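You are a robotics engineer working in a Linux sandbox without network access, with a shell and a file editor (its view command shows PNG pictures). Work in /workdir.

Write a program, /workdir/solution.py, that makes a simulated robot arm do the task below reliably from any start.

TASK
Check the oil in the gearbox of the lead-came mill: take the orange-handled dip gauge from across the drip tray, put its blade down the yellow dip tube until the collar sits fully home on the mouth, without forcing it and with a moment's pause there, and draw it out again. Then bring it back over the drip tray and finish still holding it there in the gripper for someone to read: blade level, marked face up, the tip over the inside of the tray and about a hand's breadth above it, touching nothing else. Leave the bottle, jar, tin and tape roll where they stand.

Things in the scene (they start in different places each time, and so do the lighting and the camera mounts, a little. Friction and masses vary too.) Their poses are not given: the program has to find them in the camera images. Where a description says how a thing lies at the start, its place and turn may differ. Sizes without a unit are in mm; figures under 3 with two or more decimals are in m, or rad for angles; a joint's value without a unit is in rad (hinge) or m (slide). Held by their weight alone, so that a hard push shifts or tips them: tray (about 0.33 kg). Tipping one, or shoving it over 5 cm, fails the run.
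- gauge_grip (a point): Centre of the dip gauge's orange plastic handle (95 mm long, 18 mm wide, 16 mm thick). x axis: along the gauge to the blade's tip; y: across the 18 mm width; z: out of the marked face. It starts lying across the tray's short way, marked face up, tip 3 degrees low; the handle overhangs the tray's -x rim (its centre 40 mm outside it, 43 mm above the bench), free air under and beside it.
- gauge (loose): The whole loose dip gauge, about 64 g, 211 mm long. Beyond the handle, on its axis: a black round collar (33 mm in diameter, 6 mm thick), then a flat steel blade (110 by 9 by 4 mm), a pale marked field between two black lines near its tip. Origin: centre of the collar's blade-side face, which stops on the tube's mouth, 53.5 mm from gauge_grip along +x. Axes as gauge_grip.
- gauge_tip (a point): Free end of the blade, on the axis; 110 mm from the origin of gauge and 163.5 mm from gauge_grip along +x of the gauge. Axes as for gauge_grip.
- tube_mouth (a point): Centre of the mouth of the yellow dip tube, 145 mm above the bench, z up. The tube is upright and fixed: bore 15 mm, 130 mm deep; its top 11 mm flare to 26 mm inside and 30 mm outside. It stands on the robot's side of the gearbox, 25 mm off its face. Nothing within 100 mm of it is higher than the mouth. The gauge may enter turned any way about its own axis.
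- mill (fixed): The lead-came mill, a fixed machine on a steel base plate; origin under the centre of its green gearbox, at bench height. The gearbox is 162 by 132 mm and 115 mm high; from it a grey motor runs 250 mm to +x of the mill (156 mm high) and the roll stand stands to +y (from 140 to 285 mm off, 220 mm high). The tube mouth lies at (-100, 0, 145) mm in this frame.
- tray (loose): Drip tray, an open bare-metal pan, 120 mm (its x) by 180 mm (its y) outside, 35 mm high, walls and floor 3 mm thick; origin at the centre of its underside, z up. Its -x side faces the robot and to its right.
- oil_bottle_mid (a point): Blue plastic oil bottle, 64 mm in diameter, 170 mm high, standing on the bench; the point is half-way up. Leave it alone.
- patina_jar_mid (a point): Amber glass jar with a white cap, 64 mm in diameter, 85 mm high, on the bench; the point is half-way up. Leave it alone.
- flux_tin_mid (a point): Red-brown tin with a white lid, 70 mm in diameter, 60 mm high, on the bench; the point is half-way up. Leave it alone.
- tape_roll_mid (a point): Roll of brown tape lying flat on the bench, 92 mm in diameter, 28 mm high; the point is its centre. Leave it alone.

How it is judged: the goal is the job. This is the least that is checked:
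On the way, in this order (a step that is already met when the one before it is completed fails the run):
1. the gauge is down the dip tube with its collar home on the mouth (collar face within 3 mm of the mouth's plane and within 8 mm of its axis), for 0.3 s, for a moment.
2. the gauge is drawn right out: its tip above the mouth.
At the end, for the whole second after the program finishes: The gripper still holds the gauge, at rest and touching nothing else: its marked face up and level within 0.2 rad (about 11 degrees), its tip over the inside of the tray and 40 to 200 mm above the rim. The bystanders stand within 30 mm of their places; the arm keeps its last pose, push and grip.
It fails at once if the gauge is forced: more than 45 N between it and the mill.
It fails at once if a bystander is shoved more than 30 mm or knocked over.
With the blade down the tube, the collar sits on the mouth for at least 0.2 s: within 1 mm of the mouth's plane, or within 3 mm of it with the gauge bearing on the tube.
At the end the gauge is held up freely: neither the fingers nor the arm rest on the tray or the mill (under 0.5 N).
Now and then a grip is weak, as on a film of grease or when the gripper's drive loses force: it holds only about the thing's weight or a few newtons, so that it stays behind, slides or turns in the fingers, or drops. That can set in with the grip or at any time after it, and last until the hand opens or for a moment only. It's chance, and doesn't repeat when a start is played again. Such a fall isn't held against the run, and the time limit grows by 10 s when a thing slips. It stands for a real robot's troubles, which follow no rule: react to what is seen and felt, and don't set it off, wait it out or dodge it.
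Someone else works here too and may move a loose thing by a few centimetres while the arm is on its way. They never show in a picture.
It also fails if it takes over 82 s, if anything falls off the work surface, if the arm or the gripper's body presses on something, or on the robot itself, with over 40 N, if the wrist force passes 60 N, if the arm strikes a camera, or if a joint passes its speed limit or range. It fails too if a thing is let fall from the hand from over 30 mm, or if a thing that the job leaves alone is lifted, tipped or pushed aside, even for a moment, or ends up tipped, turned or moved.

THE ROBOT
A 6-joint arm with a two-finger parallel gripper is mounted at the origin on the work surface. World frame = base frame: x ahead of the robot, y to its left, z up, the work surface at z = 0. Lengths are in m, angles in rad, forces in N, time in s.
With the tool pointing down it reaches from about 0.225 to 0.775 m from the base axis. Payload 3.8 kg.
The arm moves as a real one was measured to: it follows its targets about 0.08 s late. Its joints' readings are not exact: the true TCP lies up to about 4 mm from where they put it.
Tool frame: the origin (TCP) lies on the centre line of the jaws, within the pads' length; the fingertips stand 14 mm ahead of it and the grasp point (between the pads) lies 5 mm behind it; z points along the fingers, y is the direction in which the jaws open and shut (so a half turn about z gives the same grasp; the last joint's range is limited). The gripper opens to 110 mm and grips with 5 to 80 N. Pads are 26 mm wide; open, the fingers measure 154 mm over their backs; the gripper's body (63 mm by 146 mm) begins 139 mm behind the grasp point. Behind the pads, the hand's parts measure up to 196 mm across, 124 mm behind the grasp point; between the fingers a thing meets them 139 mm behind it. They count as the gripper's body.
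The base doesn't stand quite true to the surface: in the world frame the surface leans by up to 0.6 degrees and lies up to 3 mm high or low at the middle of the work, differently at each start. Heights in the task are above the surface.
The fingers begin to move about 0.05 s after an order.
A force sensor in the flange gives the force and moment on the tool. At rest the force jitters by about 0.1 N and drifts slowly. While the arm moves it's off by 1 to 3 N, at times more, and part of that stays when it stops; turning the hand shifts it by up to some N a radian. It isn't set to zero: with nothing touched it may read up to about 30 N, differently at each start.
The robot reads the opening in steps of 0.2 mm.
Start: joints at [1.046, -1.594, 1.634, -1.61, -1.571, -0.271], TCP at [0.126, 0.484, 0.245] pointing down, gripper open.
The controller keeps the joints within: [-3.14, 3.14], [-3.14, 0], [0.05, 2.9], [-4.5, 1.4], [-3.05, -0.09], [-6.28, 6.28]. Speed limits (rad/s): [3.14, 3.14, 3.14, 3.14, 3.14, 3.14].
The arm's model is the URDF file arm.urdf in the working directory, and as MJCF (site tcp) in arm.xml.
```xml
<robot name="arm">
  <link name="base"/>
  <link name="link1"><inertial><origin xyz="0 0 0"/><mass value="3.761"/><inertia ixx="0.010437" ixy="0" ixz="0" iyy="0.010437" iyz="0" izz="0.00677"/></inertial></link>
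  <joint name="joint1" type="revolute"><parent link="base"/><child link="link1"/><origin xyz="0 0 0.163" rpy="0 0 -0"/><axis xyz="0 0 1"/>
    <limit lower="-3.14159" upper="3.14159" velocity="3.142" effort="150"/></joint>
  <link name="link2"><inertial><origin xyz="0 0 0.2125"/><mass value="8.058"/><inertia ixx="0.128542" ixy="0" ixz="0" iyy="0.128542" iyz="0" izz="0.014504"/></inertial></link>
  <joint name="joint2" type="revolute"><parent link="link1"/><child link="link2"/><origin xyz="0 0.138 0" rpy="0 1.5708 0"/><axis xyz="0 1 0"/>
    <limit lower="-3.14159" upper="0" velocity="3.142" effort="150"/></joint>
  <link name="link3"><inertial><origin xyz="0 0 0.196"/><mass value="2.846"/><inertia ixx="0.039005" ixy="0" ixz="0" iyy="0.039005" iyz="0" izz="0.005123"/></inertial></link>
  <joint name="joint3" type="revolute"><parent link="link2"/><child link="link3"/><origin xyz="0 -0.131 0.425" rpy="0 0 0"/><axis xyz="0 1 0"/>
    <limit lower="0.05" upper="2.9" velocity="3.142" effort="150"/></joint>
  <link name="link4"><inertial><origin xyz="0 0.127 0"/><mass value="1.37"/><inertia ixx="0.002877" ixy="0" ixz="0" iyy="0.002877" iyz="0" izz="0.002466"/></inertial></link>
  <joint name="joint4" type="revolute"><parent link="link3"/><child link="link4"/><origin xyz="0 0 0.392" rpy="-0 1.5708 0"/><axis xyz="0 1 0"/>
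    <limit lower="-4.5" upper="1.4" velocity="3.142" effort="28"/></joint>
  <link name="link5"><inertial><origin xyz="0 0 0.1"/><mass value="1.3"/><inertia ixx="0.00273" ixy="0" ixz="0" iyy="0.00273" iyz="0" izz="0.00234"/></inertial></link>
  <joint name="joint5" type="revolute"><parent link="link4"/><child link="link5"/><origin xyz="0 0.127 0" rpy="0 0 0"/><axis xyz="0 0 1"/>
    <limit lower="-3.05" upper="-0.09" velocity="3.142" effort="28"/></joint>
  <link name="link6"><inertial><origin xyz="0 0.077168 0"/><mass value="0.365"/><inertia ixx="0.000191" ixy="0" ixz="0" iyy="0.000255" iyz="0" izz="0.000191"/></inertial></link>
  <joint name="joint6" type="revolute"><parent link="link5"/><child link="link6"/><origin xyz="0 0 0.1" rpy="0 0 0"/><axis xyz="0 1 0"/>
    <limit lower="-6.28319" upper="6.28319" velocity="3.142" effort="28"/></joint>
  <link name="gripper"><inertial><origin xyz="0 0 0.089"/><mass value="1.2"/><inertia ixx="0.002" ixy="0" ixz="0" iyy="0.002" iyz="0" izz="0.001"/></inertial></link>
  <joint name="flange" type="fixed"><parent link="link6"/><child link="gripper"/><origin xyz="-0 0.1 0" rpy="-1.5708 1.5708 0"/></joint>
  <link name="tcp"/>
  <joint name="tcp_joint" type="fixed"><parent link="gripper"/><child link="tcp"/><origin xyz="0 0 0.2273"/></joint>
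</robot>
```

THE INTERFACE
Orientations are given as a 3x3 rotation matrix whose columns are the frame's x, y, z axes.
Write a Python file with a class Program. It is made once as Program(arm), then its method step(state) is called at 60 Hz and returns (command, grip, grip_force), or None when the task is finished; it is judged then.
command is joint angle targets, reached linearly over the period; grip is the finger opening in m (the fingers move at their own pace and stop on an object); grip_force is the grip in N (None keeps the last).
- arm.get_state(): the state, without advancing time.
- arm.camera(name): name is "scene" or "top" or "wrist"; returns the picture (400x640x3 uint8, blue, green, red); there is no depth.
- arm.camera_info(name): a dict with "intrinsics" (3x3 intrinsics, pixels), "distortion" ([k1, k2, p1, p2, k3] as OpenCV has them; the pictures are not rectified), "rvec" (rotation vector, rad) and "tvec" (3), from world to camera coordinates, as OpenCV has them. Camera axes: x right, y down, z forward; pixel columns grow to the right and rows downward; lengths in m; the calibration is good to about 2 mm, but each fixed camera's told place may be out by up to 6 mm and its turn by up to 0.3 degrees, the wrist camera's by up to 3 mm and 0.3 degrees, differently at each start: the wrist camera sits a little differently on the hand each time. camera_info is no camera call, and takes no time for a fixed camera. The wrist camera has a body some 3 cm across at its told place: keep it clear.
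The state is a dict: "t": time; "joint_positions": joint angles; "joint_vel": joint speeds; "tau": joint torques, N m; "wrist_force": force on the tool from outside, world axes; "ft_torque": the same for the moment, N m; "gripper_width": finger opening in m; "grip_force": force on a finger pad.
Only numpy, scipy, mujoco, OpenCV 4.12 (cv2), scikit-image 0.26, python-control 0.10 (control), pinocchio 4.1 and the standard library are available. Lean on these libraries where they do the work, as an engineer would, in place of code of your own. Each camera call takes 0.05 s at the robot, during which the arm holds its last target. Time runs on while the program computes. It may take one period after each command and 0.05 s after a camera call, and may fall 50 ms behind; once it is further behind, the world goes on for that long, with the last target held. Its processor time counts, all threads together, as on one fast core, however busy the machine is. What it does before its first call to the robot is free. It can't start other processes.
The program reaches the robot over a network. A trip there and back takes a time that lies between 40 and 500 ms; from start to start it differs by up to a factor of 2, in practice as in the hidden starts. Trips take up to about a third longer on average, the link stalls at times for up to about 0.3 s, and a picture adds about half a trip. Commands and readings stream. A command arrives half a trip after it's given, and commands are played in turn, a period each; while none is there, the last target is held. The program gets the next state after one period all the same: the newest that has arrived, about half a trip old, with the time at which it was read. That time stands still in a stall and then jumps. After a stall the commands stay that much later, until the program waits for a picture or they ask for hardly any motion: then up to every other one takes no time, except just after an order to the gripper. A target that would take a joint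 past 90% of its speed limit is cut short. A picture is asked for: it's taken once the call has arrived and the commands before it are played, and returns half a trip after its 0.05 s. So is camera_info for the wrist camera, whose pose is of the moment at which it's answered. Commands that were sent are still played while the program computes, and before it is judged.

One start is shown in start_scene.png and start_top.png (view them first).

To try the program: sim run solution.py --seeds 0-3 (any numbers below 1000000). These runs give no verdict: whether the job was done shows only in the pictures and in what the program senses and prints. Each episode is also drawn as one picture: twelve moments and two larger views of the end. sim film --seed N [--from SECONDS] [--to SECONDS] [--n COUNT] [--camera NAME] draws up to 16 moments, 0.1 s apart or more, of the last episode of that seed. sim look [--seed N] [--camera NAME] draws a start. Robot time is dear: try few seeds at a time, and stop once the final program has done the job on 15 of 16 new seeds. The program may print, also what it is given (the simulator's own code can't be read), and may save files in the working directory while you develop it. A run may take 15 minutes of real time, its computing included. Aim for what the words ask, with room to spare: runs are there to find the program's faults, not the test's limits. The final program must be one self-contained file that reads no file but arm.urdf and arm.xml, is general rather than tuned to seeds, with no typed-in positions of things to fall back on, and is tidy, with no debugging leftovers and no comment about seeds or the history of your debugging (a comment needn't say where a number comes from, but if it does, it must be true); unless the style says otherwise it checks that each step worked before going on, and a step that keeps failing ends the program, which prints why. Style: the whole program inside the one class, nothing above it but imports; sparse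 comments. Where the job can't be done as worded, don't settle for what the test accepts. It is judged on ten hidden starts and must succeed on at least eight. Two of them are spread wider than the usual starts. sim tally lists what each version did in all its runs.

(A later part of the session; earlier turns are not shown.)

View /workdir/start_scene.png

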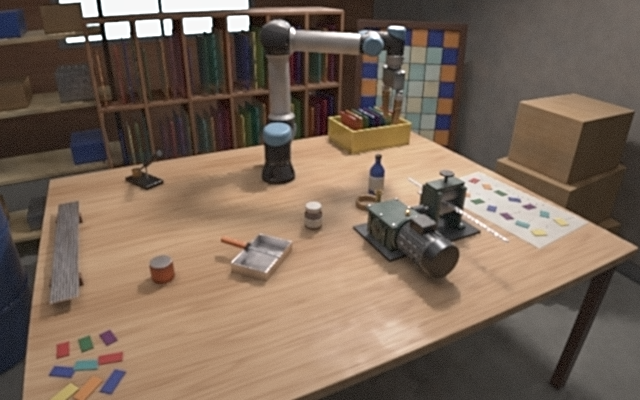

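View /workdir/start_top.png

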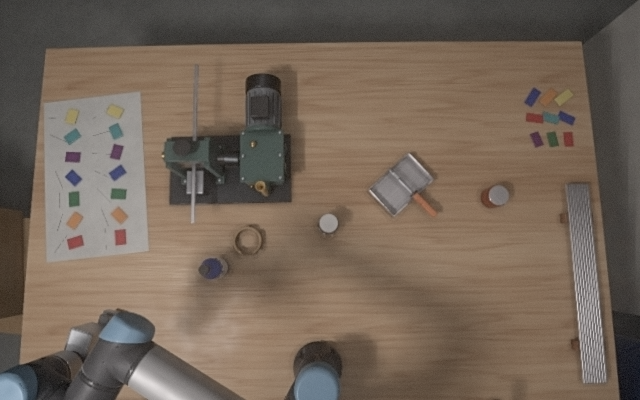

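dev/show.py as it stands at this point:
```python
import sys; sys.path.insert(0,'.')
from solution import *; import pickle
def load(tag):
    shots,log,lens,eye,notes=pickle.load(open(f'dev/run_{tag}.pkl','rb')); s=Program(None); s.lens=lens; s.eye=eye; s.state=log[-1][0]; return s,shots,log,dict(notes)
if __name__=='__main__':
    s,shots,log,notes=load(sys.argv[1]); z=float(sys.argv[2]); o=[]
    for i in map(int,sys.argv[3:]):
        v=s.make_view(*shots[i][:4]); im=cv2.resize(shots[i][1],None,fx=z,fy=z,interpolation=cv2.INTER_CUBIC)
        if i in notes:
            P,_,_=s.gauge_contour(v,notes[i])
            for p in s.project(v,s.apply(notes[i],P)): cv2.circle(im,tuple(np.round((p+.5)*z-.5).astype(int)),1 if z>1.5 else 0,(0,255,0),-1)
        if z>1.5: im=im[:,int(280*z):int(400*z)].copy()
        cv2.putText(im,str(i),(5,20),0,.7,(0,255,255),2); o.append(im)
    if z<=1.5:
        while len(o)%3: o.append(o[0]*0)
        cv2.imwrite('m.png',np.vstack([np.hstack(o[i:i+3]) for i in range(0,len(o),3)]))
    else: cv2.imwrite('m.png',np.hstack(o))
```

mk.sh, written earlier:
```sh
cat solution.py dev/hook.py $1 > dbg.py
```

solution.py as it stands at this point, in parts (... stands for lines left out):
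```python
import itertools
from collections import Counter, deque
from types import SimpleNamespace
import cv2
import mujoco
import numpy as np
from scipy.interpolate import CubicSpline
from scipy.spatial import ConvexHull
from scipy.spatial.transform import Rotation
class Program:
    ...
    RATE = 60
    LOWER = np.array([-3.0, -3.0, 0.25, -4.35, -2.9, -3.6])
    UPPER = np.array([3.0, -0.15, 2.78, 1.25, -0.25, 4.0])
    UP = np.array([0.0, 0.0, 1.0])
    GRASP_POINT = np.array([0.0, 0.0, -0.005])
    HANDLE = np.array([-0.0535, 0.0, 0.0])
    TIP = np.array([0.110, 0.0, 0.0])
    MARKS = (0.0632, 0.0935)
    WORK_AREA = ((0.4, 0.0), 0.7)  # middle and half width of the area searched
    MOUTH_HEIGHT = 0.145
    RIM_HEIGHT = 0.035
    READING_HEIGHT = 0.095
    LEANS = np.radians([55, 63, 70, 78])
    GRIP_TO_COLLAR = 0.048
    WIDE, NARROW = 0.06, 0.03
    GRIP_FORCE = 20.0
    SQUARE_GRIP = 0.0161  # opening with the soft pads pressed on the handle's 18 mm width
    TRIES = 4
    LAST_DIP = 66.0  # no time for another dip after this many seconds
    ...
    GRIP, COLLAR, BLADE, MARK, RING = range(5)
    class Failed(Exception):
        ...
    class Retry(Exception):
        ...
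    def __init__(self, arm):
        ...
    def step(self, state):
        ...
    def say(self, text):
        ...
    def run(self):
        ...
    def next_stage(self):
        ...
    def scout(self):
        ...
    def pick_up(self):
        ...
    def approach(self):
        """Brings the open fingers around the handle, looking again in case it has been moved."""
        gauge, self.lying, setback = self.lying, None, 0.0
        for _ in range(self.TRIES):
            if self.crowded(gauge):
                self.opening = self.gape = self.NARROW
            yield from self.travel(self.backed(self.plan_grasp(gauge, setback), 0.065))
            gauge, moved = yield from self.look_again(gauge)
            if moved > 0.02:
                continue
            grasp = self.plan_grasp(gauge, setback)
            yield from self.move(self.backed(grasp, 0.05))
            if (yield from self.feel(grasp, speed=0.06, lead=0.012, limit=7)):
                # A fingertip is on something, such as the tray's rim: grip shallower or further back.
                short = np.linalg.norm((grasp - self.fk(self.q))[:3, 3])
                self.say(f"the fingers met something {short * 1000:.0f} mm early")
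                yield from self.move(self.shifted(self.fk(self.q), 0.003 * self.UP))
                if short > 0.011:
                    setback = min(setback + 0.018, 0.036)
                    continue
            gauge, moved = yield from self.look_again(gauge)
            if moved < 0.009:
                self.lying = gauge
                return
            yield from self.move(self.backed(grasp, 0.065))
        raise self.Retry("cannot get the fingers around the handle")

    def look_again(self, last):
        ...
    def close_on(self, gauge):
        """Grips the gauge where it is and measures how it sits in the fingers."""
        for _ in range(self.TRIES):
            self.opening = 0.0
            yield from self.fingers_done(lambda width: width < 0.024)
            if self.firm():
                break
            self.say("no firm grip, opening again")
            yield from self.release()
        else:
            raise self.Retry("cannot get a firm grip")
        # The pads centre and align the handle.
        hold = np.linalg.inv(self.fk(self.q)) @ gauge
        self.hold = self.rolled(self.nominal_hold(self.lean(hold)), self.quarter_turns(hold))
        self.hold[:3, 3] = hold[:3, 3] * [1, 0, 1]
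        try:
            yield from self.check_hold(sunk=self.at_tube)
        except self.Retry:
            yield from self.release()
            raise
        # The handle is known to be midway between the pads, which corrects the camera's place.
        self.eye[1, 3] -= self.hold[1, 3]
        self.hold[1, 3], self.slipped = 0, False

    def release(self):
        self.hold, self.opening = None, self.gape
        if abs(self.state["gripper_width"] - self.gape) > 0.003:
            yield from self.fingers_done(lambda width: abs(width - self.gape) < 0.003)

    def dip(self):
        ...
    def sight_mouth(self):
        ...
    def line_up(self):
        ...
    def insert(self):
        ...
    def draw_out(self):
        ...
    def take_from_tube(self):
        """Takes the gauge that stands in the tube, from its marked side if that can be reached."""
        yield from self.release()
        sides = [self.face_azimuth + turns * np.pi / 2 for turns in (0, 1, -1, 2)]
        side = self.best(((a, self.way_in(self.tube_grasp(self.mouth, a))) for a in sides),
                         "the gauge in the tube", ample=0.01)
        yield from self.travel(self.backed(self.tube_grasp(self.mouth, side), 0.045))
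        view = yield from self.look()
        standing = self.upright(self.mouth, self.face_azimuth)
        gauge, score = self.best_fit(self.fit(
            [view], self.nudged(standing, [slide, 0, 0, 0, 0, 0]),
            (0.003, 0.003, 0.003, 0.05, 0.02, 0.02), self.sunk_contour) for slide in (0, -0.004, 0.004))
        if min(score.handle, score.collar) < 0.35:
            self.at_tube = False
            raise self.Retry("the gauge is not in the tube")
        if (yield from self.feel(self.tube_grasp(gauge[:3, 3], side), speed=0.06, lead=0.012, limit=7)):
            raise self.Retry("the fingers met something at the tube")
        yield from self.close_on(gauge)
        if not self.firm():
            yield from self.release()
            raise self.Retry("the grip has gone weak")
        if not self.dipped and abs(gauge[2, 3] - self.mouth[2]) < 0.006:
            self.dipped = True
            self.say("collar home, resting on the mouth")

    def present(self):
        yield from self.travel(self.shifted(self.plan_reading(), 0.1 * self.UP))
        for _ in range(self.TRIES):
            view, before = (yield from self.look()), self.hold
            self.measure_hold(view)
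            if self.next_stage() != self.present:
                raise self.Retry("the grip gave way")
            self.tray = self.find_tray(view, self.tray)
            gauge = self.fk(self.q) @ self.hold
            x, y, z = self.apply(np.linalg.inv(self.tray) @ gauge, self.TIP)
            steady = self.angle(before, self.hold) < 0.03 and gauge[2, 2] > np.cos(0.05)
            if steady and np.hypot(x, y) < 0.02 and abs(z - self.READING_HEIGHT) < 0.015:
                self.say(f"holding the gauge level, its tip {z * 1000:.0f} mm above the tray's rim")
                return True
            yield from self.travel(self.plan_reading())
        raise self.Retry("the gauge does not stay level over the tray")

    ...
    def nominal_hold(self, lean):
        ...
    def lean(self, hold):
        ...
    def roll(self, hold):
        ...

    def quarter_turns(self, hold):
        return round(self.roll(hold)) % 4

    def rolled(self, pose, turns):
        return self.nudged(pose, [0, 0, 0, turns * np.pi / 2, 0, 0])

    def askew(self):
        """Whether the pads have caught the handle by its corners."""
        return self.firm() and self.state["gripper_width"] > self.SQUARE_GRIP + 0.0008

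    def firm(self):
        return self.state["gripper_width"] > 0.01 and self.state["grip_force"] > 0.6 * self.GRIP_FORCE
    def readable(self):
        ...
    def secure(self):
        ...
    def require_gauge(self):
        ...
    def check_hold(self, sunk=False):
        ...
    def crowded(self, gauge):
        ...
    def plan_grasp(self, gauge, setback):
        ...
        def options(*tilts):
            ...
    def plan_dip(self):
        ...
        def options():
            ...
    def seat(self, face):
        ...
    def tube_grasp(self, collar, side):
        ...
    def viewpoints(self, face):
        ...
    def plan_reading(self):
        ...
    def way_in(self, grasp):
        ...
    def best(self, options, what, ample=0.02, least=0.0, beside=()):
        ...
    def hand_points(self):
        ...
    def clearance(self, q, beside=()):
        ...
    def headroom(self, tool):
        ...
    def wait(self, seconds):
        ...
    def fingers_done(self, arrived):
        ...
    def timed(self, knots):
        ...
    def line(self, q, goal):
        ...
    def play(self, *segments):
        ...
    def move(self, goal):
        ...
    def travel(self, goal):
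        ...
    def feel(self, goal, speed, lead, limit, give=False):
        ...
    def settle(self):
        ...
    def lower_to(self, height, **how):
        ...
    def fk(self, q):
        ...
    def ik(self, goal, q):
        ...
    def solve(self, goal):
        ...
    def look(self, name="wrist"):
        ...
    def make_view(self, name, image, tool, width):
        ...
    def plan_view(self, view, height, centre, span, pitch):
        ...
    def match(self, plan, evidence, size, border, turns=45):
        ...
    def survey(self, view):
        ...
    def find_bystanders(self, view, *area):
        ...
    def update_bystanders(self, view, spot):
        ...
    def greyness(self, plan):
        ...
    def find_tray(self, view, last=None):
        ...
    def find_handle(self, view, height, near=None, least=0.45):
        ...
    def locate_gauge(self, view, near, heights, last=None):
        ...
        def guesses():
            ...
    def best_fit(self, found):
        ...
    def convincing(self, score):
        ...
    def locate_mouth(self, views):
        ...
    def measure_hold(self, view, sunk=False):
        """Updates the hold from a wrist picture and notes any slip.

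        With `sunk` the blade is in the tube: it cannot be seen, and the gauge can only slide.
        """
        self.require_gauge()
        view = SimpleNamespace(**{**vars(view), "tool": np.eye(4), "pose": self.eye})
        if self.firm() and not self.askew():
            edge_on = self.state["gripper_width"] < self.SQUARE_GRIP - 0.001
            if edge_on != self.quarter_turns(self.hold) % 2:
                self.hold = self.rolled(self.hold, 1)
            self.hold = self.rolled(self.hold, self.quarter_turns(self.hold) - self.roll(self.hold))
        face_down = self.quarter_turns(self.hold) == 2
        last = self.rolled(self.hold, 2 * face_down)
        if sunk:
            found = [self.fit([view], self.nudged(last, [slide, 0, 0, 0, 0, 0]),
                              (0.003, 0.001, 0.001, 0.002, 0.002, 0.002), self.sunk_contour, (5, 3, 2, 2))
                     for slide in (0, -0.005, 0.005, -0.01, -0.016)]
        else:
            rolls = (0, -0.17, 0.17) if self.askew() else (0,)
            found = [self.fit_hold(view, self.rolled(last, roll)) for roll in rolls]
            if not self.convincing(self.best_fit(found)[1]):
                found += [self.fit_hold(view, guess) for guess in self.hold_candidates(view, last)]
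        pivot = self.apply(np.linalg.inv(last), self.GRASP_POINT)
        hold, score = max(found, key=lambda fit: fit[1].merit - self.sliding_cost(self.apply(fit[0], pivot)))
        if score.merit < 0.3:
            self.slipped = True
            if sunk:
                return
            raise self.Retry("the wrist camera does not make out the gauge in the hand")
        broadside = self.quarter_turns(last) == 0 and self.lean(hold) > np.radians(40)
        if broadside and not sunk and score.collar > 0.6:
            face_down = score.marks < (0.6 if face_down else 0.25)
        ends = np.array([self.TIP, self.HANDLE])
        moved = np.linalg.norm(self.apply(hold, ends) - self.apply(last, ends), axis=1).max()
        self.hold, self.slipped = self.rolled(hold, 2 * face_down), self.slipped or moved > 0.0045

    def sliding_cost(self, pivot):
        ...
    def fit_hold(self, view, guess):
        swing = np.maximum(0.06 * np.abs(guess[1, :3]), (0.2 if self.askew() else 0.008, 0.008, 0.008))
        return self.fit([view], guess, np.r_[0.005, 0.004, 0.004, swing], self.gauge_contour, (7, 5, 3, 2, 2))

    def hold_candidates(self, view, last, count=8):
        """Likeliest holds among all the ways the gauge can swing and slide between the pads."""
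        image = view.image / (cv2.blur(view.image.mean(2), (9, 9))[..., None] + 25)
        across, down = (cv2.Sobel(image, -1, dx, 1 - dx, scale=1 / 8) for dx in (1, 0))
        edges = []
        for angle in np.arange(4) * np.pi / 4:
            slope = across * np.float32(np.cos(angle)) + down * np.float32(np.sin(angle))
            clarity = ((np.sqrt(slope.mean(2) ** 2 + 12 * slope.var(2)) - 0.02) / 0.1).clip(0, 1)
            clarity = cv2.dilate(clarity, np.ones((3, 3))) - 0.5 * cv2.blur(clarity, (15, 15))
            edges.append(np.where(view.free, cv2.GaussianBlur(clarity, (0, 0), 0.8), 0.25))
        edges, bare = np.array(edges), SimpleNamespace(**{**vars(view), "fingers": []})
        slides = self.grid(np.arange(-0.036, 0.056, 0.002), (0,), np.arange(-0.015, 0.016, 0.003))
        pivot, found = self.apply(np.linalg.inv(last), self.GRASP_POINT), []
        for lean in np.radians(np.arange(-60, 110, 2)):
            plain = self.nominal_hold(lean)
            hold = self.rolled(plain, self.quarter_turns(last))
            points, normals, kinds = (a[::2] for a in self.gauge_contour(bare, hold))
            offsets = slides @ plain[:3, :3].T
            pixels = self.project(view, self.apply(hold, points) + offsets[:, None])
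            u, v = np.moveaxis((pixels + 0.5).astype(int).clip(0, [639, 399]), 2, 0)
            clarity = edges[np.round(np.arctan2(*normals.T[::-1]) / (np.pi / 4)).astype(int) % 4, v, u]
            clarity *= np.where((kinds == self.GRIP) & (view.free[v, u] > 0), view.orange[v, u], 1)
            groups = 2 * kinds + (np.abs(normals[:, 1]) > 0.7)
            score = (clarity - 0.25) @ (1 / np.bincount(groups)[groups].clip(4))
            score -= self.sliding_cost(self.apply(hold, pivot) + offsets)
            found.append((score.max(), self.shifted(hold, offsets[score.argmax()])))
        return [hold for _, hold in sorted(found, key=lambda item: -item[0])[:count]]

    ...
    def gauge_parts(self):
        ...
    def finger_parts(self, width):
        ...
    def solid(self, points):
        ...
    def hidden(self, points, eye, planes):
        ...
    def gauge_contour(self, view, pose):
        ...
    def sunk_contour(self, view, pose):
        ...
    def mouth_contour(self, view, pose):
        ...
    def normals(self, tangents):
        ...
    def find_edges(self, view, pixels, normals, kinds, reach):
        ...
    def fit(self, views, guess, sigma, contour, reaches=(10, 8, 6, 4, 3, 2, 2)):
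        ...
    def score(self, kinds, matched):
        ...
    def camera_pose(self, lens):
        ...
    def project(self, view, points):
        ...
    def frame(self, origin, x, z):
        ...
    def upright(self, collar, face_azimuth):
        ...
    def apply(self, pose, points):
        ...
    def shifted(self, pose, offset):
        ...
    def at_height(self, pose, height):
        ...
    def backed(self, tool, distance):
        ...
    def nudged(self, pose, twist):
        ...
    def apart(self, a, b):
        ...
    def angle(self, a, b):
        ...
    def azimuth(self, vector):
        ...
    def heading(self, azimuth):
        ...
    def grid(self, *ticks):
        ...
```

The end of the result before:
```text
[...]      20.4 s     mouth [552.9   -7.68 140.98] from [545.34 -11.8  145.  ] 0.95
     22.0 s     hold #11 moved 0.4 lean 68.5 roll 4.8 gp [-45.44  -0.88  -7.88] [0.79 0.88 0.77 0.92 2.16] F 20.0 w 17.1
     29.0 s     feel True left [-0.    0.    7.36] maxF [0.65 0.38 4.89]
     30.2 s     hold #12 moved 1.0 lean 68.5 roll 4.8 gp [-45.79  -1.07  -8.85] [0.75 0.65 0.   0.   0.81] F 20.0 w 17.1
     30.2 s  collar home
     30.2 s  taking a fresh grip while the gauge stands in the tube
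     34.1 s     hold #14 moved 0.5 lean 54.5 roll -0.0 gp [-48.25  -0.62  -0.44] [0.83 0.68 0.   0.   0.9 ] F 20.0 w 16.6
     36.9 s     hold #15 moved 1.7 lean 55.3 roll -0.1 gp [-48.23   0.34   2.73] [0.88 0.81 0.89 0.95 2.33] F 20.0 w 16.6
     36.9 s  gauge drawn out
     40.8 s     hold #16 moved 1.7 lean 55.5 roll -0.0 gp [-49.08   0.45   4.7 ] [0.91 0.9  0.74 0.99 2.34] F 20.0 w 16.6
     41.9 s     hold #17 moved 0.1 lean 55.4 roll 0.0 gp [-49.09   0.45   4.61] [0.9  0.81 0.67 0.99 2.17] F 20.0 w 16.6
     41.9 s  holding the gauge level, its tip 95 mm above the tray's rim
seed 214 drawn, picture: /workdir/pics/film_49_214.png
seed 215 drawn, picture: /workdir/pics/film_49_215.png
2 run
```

```bash
cd /workdir; python - <<'E'
s=open('solution.py').read()
def rep(a,b):
    global s
    assert s.count(a)==1,(a,s.count(a)); s=s.replace(a,b)
def between(a,b,new):
    global s
    i=s.index(a); j=s.index(b,i); s=s[:i]+new+s[j:]
between("    def askew(","    def firm(",'''    def excess(self):
        """How much wider the fingers stand than in a square grip on the handle's width."""
        eased = 1e-4 * (self.GRIP_FORCE - self.state["grip_force"])
        return self.state["gripper_width"] - self.SQUARE_GRIP - eased

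    def askew(self):
        """Whether the pads have caught the handle by its corners."""
        return self.firm() and self.excess() > 0.00025

    def felt_holds(self):
        """The hold, rolled as the finger opening says; both ways if the marks can tell which."""
        if not self.firm():
            return [self.hold]
        off = self.roll(self.hold) - round(self.roll(self.hold))
        square = self.rolled(self.hold, -off)
        if not self.askew():
            edge_on = self.excess() < -0.001
            return [self.rolled(square, int(edge_on != self.quarter_turns(square) % 2))]
        amount = np.copysign(min(0.08 + 65 * self.excess(), 0.4), off)
        doubtful = abs(off) < 0.04 or self.lean(square) < np.radians(62)
        return [self.rolled(square, way * amount) for way in ((1, -1) if doubtful else (1,))]

''')
between("        if self.firm() and not self.askew():\n            edge_on = self.state","        if sunk:\n            found",'''        holds = [self.hold] if sunk and self.askew() else self.felt_holds()
        face_down = self.quarter_turns(holds[0]) == 2
        holds = [self.rolled(hold, 2 * face_down) for hold in holds]
        last = holds[0]
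''')
rep("""            rolls = (0, -0.17, 0.17) if self.askew() else (0,)
            found = [self.fit_hold(view, self.rolled(last, roll)) for roll in rolls]
""","""            found = [self.fit_hold(view, hold) for hold in holds]
""")
rep("(0.2 if self.askew() else 0.008,","(0.04 if self.askew() else 0.008,")
rep("hold = self.rolled(plain, self.quarter_turns(last))","hold = self.rolled(plain, self.roll(last))")
between("        for _ in range(self.TRIES):\n            self.opening = 0.0","    def release(",'''        for _ in range(self.TRIES):
            self.opening = 0.0
            yield from self.fingers_done(lambda width: width < 0.024)
            if self.firm():
                # The pads centre and align the handle.
                hold = np.linalg.inv(self.fk(self.q)) @ gauge
                self.hold = self.rolled(self.nominal_hold(self.lean(hold)), self.roll(hold))
                self.hold[:3, 3] = hold[:3, 3] * [1, 0, 1]
                try:
                    yield from self.check_hold(sunk=self.at_tube)
                except self.Retry:
                    yield from self.release()
                    raise
            if self.hold is not None and self.firm():
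                # The handle is midway between the pads, which corrects the camera's place.
                self.eye[1, 3] -= self.hold[1, 3]
                self.hold[1, 3], self.slipped = 0, False
                return
            self.say("no firm grip, opening again")
            yield from self.release()
        raise self.Retry("cannot get a firm grip")

''')
rep("""        if not self.firm():
            yield from self.release()
            raise self.Retry("the grip has gone weak")
""","")
rep("if moved < 0.009:","if moved < 0.012:")
rep("steady = self.angle(before, self.hold) < 0.03 and","steady = self.angle(before, self.hold) < 0.04 and")
open('solution.py','w').write(s)
E
awk 'length>112{print FILENAME": "FNR": "length}' solution.py; sh mk.sh; sim run dbg.py --seeds 214-215 | grep -v 'feel False'
```

```text
seed 214: ran (35.43 s, 0.51 s of it while the program computed)
  peaks (forces smoothed over 0.04 s; joint_speed as a share of its limit): {'wrist_N': 6.85, 'joint_speed': 0.65}
  printed:
    tag 18131
      2.8 s     gauge #1 [ 429.32 -174.27   32.59] pitch -0.3 [0.81 0.86 0.32 1.   1.79]
       near [(array([-26.44,  73.48]), np.float64(0.085)), (array([-25.58,  75.37]), np.float64(0.17))] 0.03 [-15, -15, -16, -14]
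      4.9 s     gauge #2 [ 432.08 -171.78   40.4 ] pitch -2.3 [0.69 0.83 0.61 0.98 1.9 ]
       near [(array([-29.84,  71.55]), np.float64(0.085)), (array([-28.99,  73.43]), np.float64(0.17))] 0.03 [-17, -17, -17, -17]
      7.7 s     gauge #3 [ 431.91 -172.13   41.31] pitch -2.5 [0.62 0.78 0.56 0.97 1.73]
      8.5 s     hold #4 moved 1.7 lean 70.2 roll -21.9 gp [-47.93   2.9   -0.37] [0.51 0.8  0.53 0.97 1.6 ] F 19.9 w 18.6
      9.3 s     hold #5 moved 2.1 lean 69.4 roll -21.8 gp [-47.91   1.57  -0.94] [0.77 0.83 0.56 0.98 1.94] F 19.9 w 18.6
      9.3 s  gauge picked up
     12.2 s     hold #6 moved 2.5 lean 69.7 roll -21.7 gp [-47.76   1.98  -2.54] [0.85 0.69 0.81 0.96 2.11] F 19.9 w 18.6
     13.1 s     hold #7 moved 0.2 lean 69.7 roll -21.3 gp [-47.73   1.96  -2.43] [0.8  0.71 0.67 0.97 1.94] F 19.9 w 18.6
     13.1 s     mouth [544.72 151.79 143.78] from [541.27 146.87 145.  ] 0.88
     14.6 s     hold #8 moved 0.3 lean 69.5 roll -21.6 gp [-47.8    2.01  -2.53] [0.83 0.78 0.61 0.97 1.99] F 19.9 w 18.6
     21.0 s     feel True left [-0.    0.    7.23] maxF [0.72 1.1  5.24]
     22.1 s     hold #9 moved 0.3 lean 69.5 roll -21.6 gp [-47.81   2.09  -2.84] [0.77 0.85 0.   0.   1.02] F 19.9 w 18.6
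     22.1 s  collar home
     22.1 s  taking a fresh grip while the gauge stands in the tube
     26.7 s     hold #11 moved 1.0 lean 54.6 roll -0.0 gp [-48.13   0.88  -0.89] [0.89 0.77 0.   0.   1.06] F 20.0 w 16.2
     29.5 s     hold #12 moved 1.0 lean 54.5 roll -0.0 gp [-48.15   0.02   0.08] [0.92 0.75 0.86 0.97 2.29] F 20.0 w 16.2
     29.5 s  gauge drawn out
     33.0 s     hold #13 moved 2.1 lean 54.2 roll -0.0 gp [-48.29   0.08   1.16] [0.78 0.9  0.82 1.   2.29] F 20.0 w 16.2
     34.0 s     hold #14 moved 0.0 lean 54.2 roll -0.0 gp [-48.29   0.1    1.18] [0.68 0.91 0.77 1.   2.16] F 20.0 w 16.2
     34.0 s  holding the gauge level, its tip 95 mm above the tray's rim
seed 215: ran (45.43 s, 0.95 s of it while the program computed)
  peaks (forces smoothed over 0.04 s; joint_speed as a share of its limit): {'wrist_N': 8.25, 'joint_speed': 0.65}
  printed:
    tag 3927
      3.2 s     gauge #1 [ 479.42 -416.75   31.4 ] pitch -0.8 [0.79 0.85 0.48 0.96 1.88]
       near [(array([-24.82, -86.01]), np.float64(0.085))] 0.03 [3, 2, 3, 3]
      5.8 s     gauge #2 [ 489.59 -416.67   33.86] pitch -1.8 [0.72 0.76 0.58 0.97 1.82]
       near [(array([-34.27, -80.48]), np.float64(0.085))] 0.03 [-3, -2, -1, 2]
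      8.9 s     gauge #3 [ 478.84 -424.37   29.66] pitch -6.3 [0.75 0.67 0.39 0.   0.61]
       near [(array([-19.06, -80.12]), np.float64(0.085))] 0.03 [-3, -3, -3, -3]
     11.9 s     gauge #4 [ 488.29 -418.76   36.71] pitch -2.2 [0.75 0.78 0.66 0.96 1.95]
       near [(array([-32.38, -79.26]), np.float64(0.085))] 0.03 [-4, -4, 0, 3]
     15.0 s     gauge #5 [ 482.22 -417.6    43.16] pitch -2.8 [0.69 0.61 0.33 0.84 1.28]
     16.0 s     hold #6 moved 1.3 lean 77.2 roll 14.3 gp [-43.56   0.31  -6.49] [0.7  0.68 0.3  0.94 1.43] F 20.0 w 17.3
     16.8 s     hold #7 moved 0.6 lean 77.1 roll 14.2 gp [-43.61  -1.12  -5.64] [0.79 0.76 0.32 0.91 1.59] F 20.0 w 17.3
     16.8 s  gauge picked up
     19.9 s     hold #8 moved 1.7 lean 76.9 roll 13.8 gp [-43.35  -1.74  -7.63] [0.79 0.88 0.75 0.87 2.09] F 20.0 w 17.3
     20.9 s     hold #9 moved 0.2 lean 76.9 roll 13.3 gp [-43.36  -1.69  -7.69] [0.88 0.88 0.65 0.85 2.06] F 20.0 w 17.3
     20.9 s     mouth [551.89  -7.9  142.17] from [545.34 -11.8  145.  ] 0.93
     22.4 s     hold #10 moved 0.2 lean 76.9 roll 13.2 gp [-43.35  -1.7   -7.77] [0.86 0.84 0.7  0.86 2.06] F 20.0 w 17.3
     29.6 s     feel True left [-0.    0.    6.47] maxF [0.46 0.9  4.68]
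     30.8 s     hold #11 moved 0.2 lean 76.9 roll 13.2 gp [-43.26  -1.86  -7.72] [0.79 0.81 0.   0.   0.99] F 20.0 w 17.3
     30.8 s  collar home
     30.8 s  taking a fresh grip while the gauge stands in the tube
     36.0 s     hold #13 moved 1.7 lean 54.9 roll -0.0 gp [-47.19   0.28  -1.54] [0.84 0.73 0.   0.   0.97] F 20.0 w 16.1
     38.8 s     hold #14 moved 2.5 lean 56.0 roll -0.1 gp [-46.89  -0.06  -1.24] [0.86 0.69 0.89 1.   2.25] F 20.0 w 16.1
     38.8 s  gauge drawn out
     42.9 s     hold #15 moved 1.0 lean 55.2 roll 0.0 gp [-46.18  -0.21  -2.65] [0.9  0.88 0.64 0.97 2.2 ] F 20.0 w 16.1
     44.0 s     hold #16 moved 0.1 lean 55.2 roll 0.0 gp [-46.17  -0.21  -2.65] [0.88 0.78 0.61 0.96 2.03] F 20.0 w 16.1
     44.0 s  holding the gauge level, its tip 95 mm above the tray's rim
seed 214 drawn, picture: /workdir/pics/film_51_214.png
seed 215 drawn, picture: /workdir/pics/film_51_215.png
2 run
```

```bash
cd /workdir; python dev/show.py 3927 3 2 3 4 5 6 7
```

View /workdir/m.png

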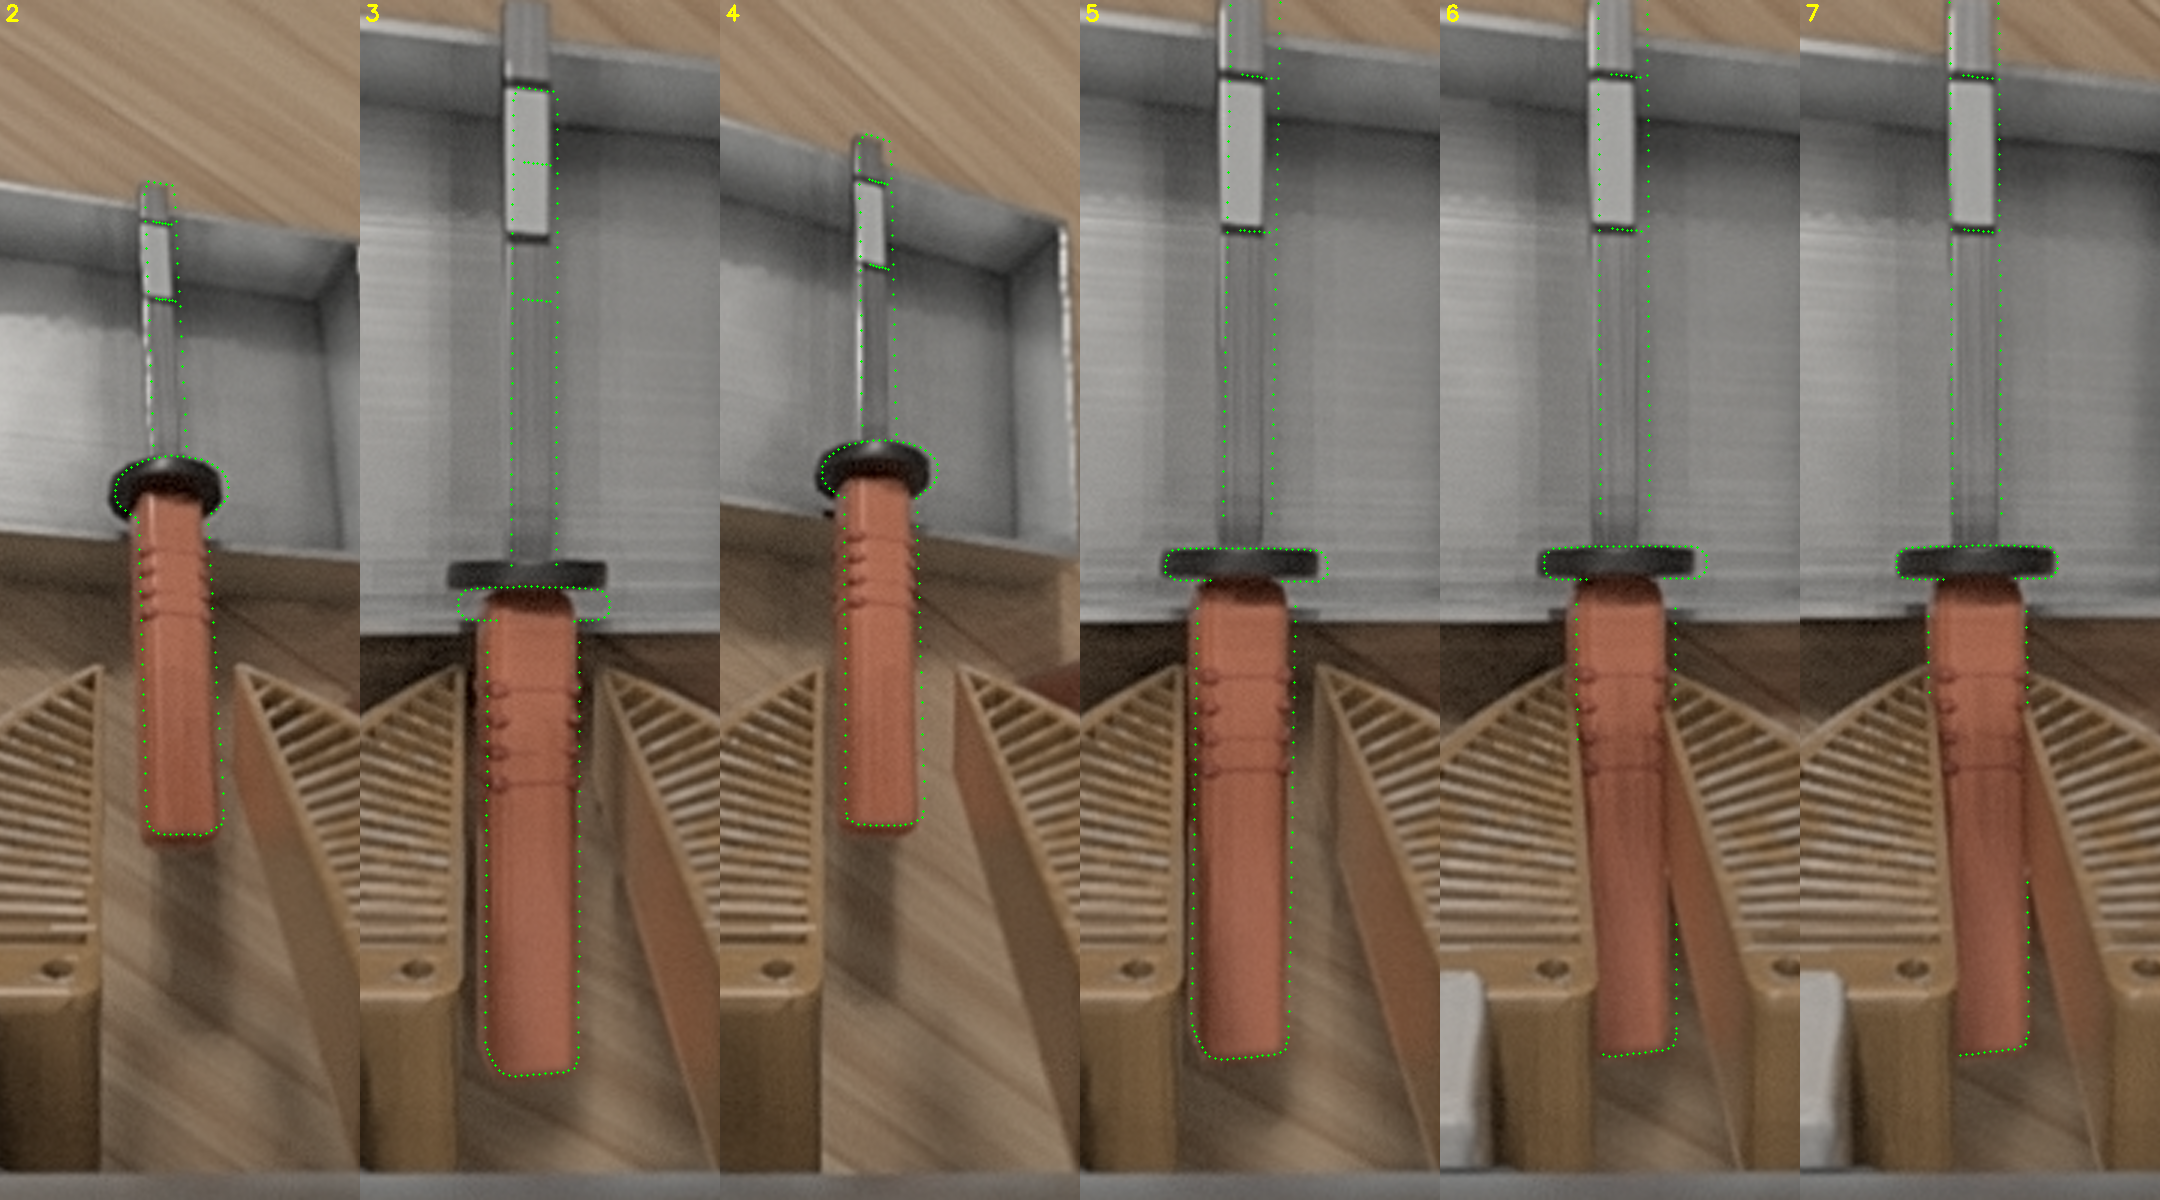

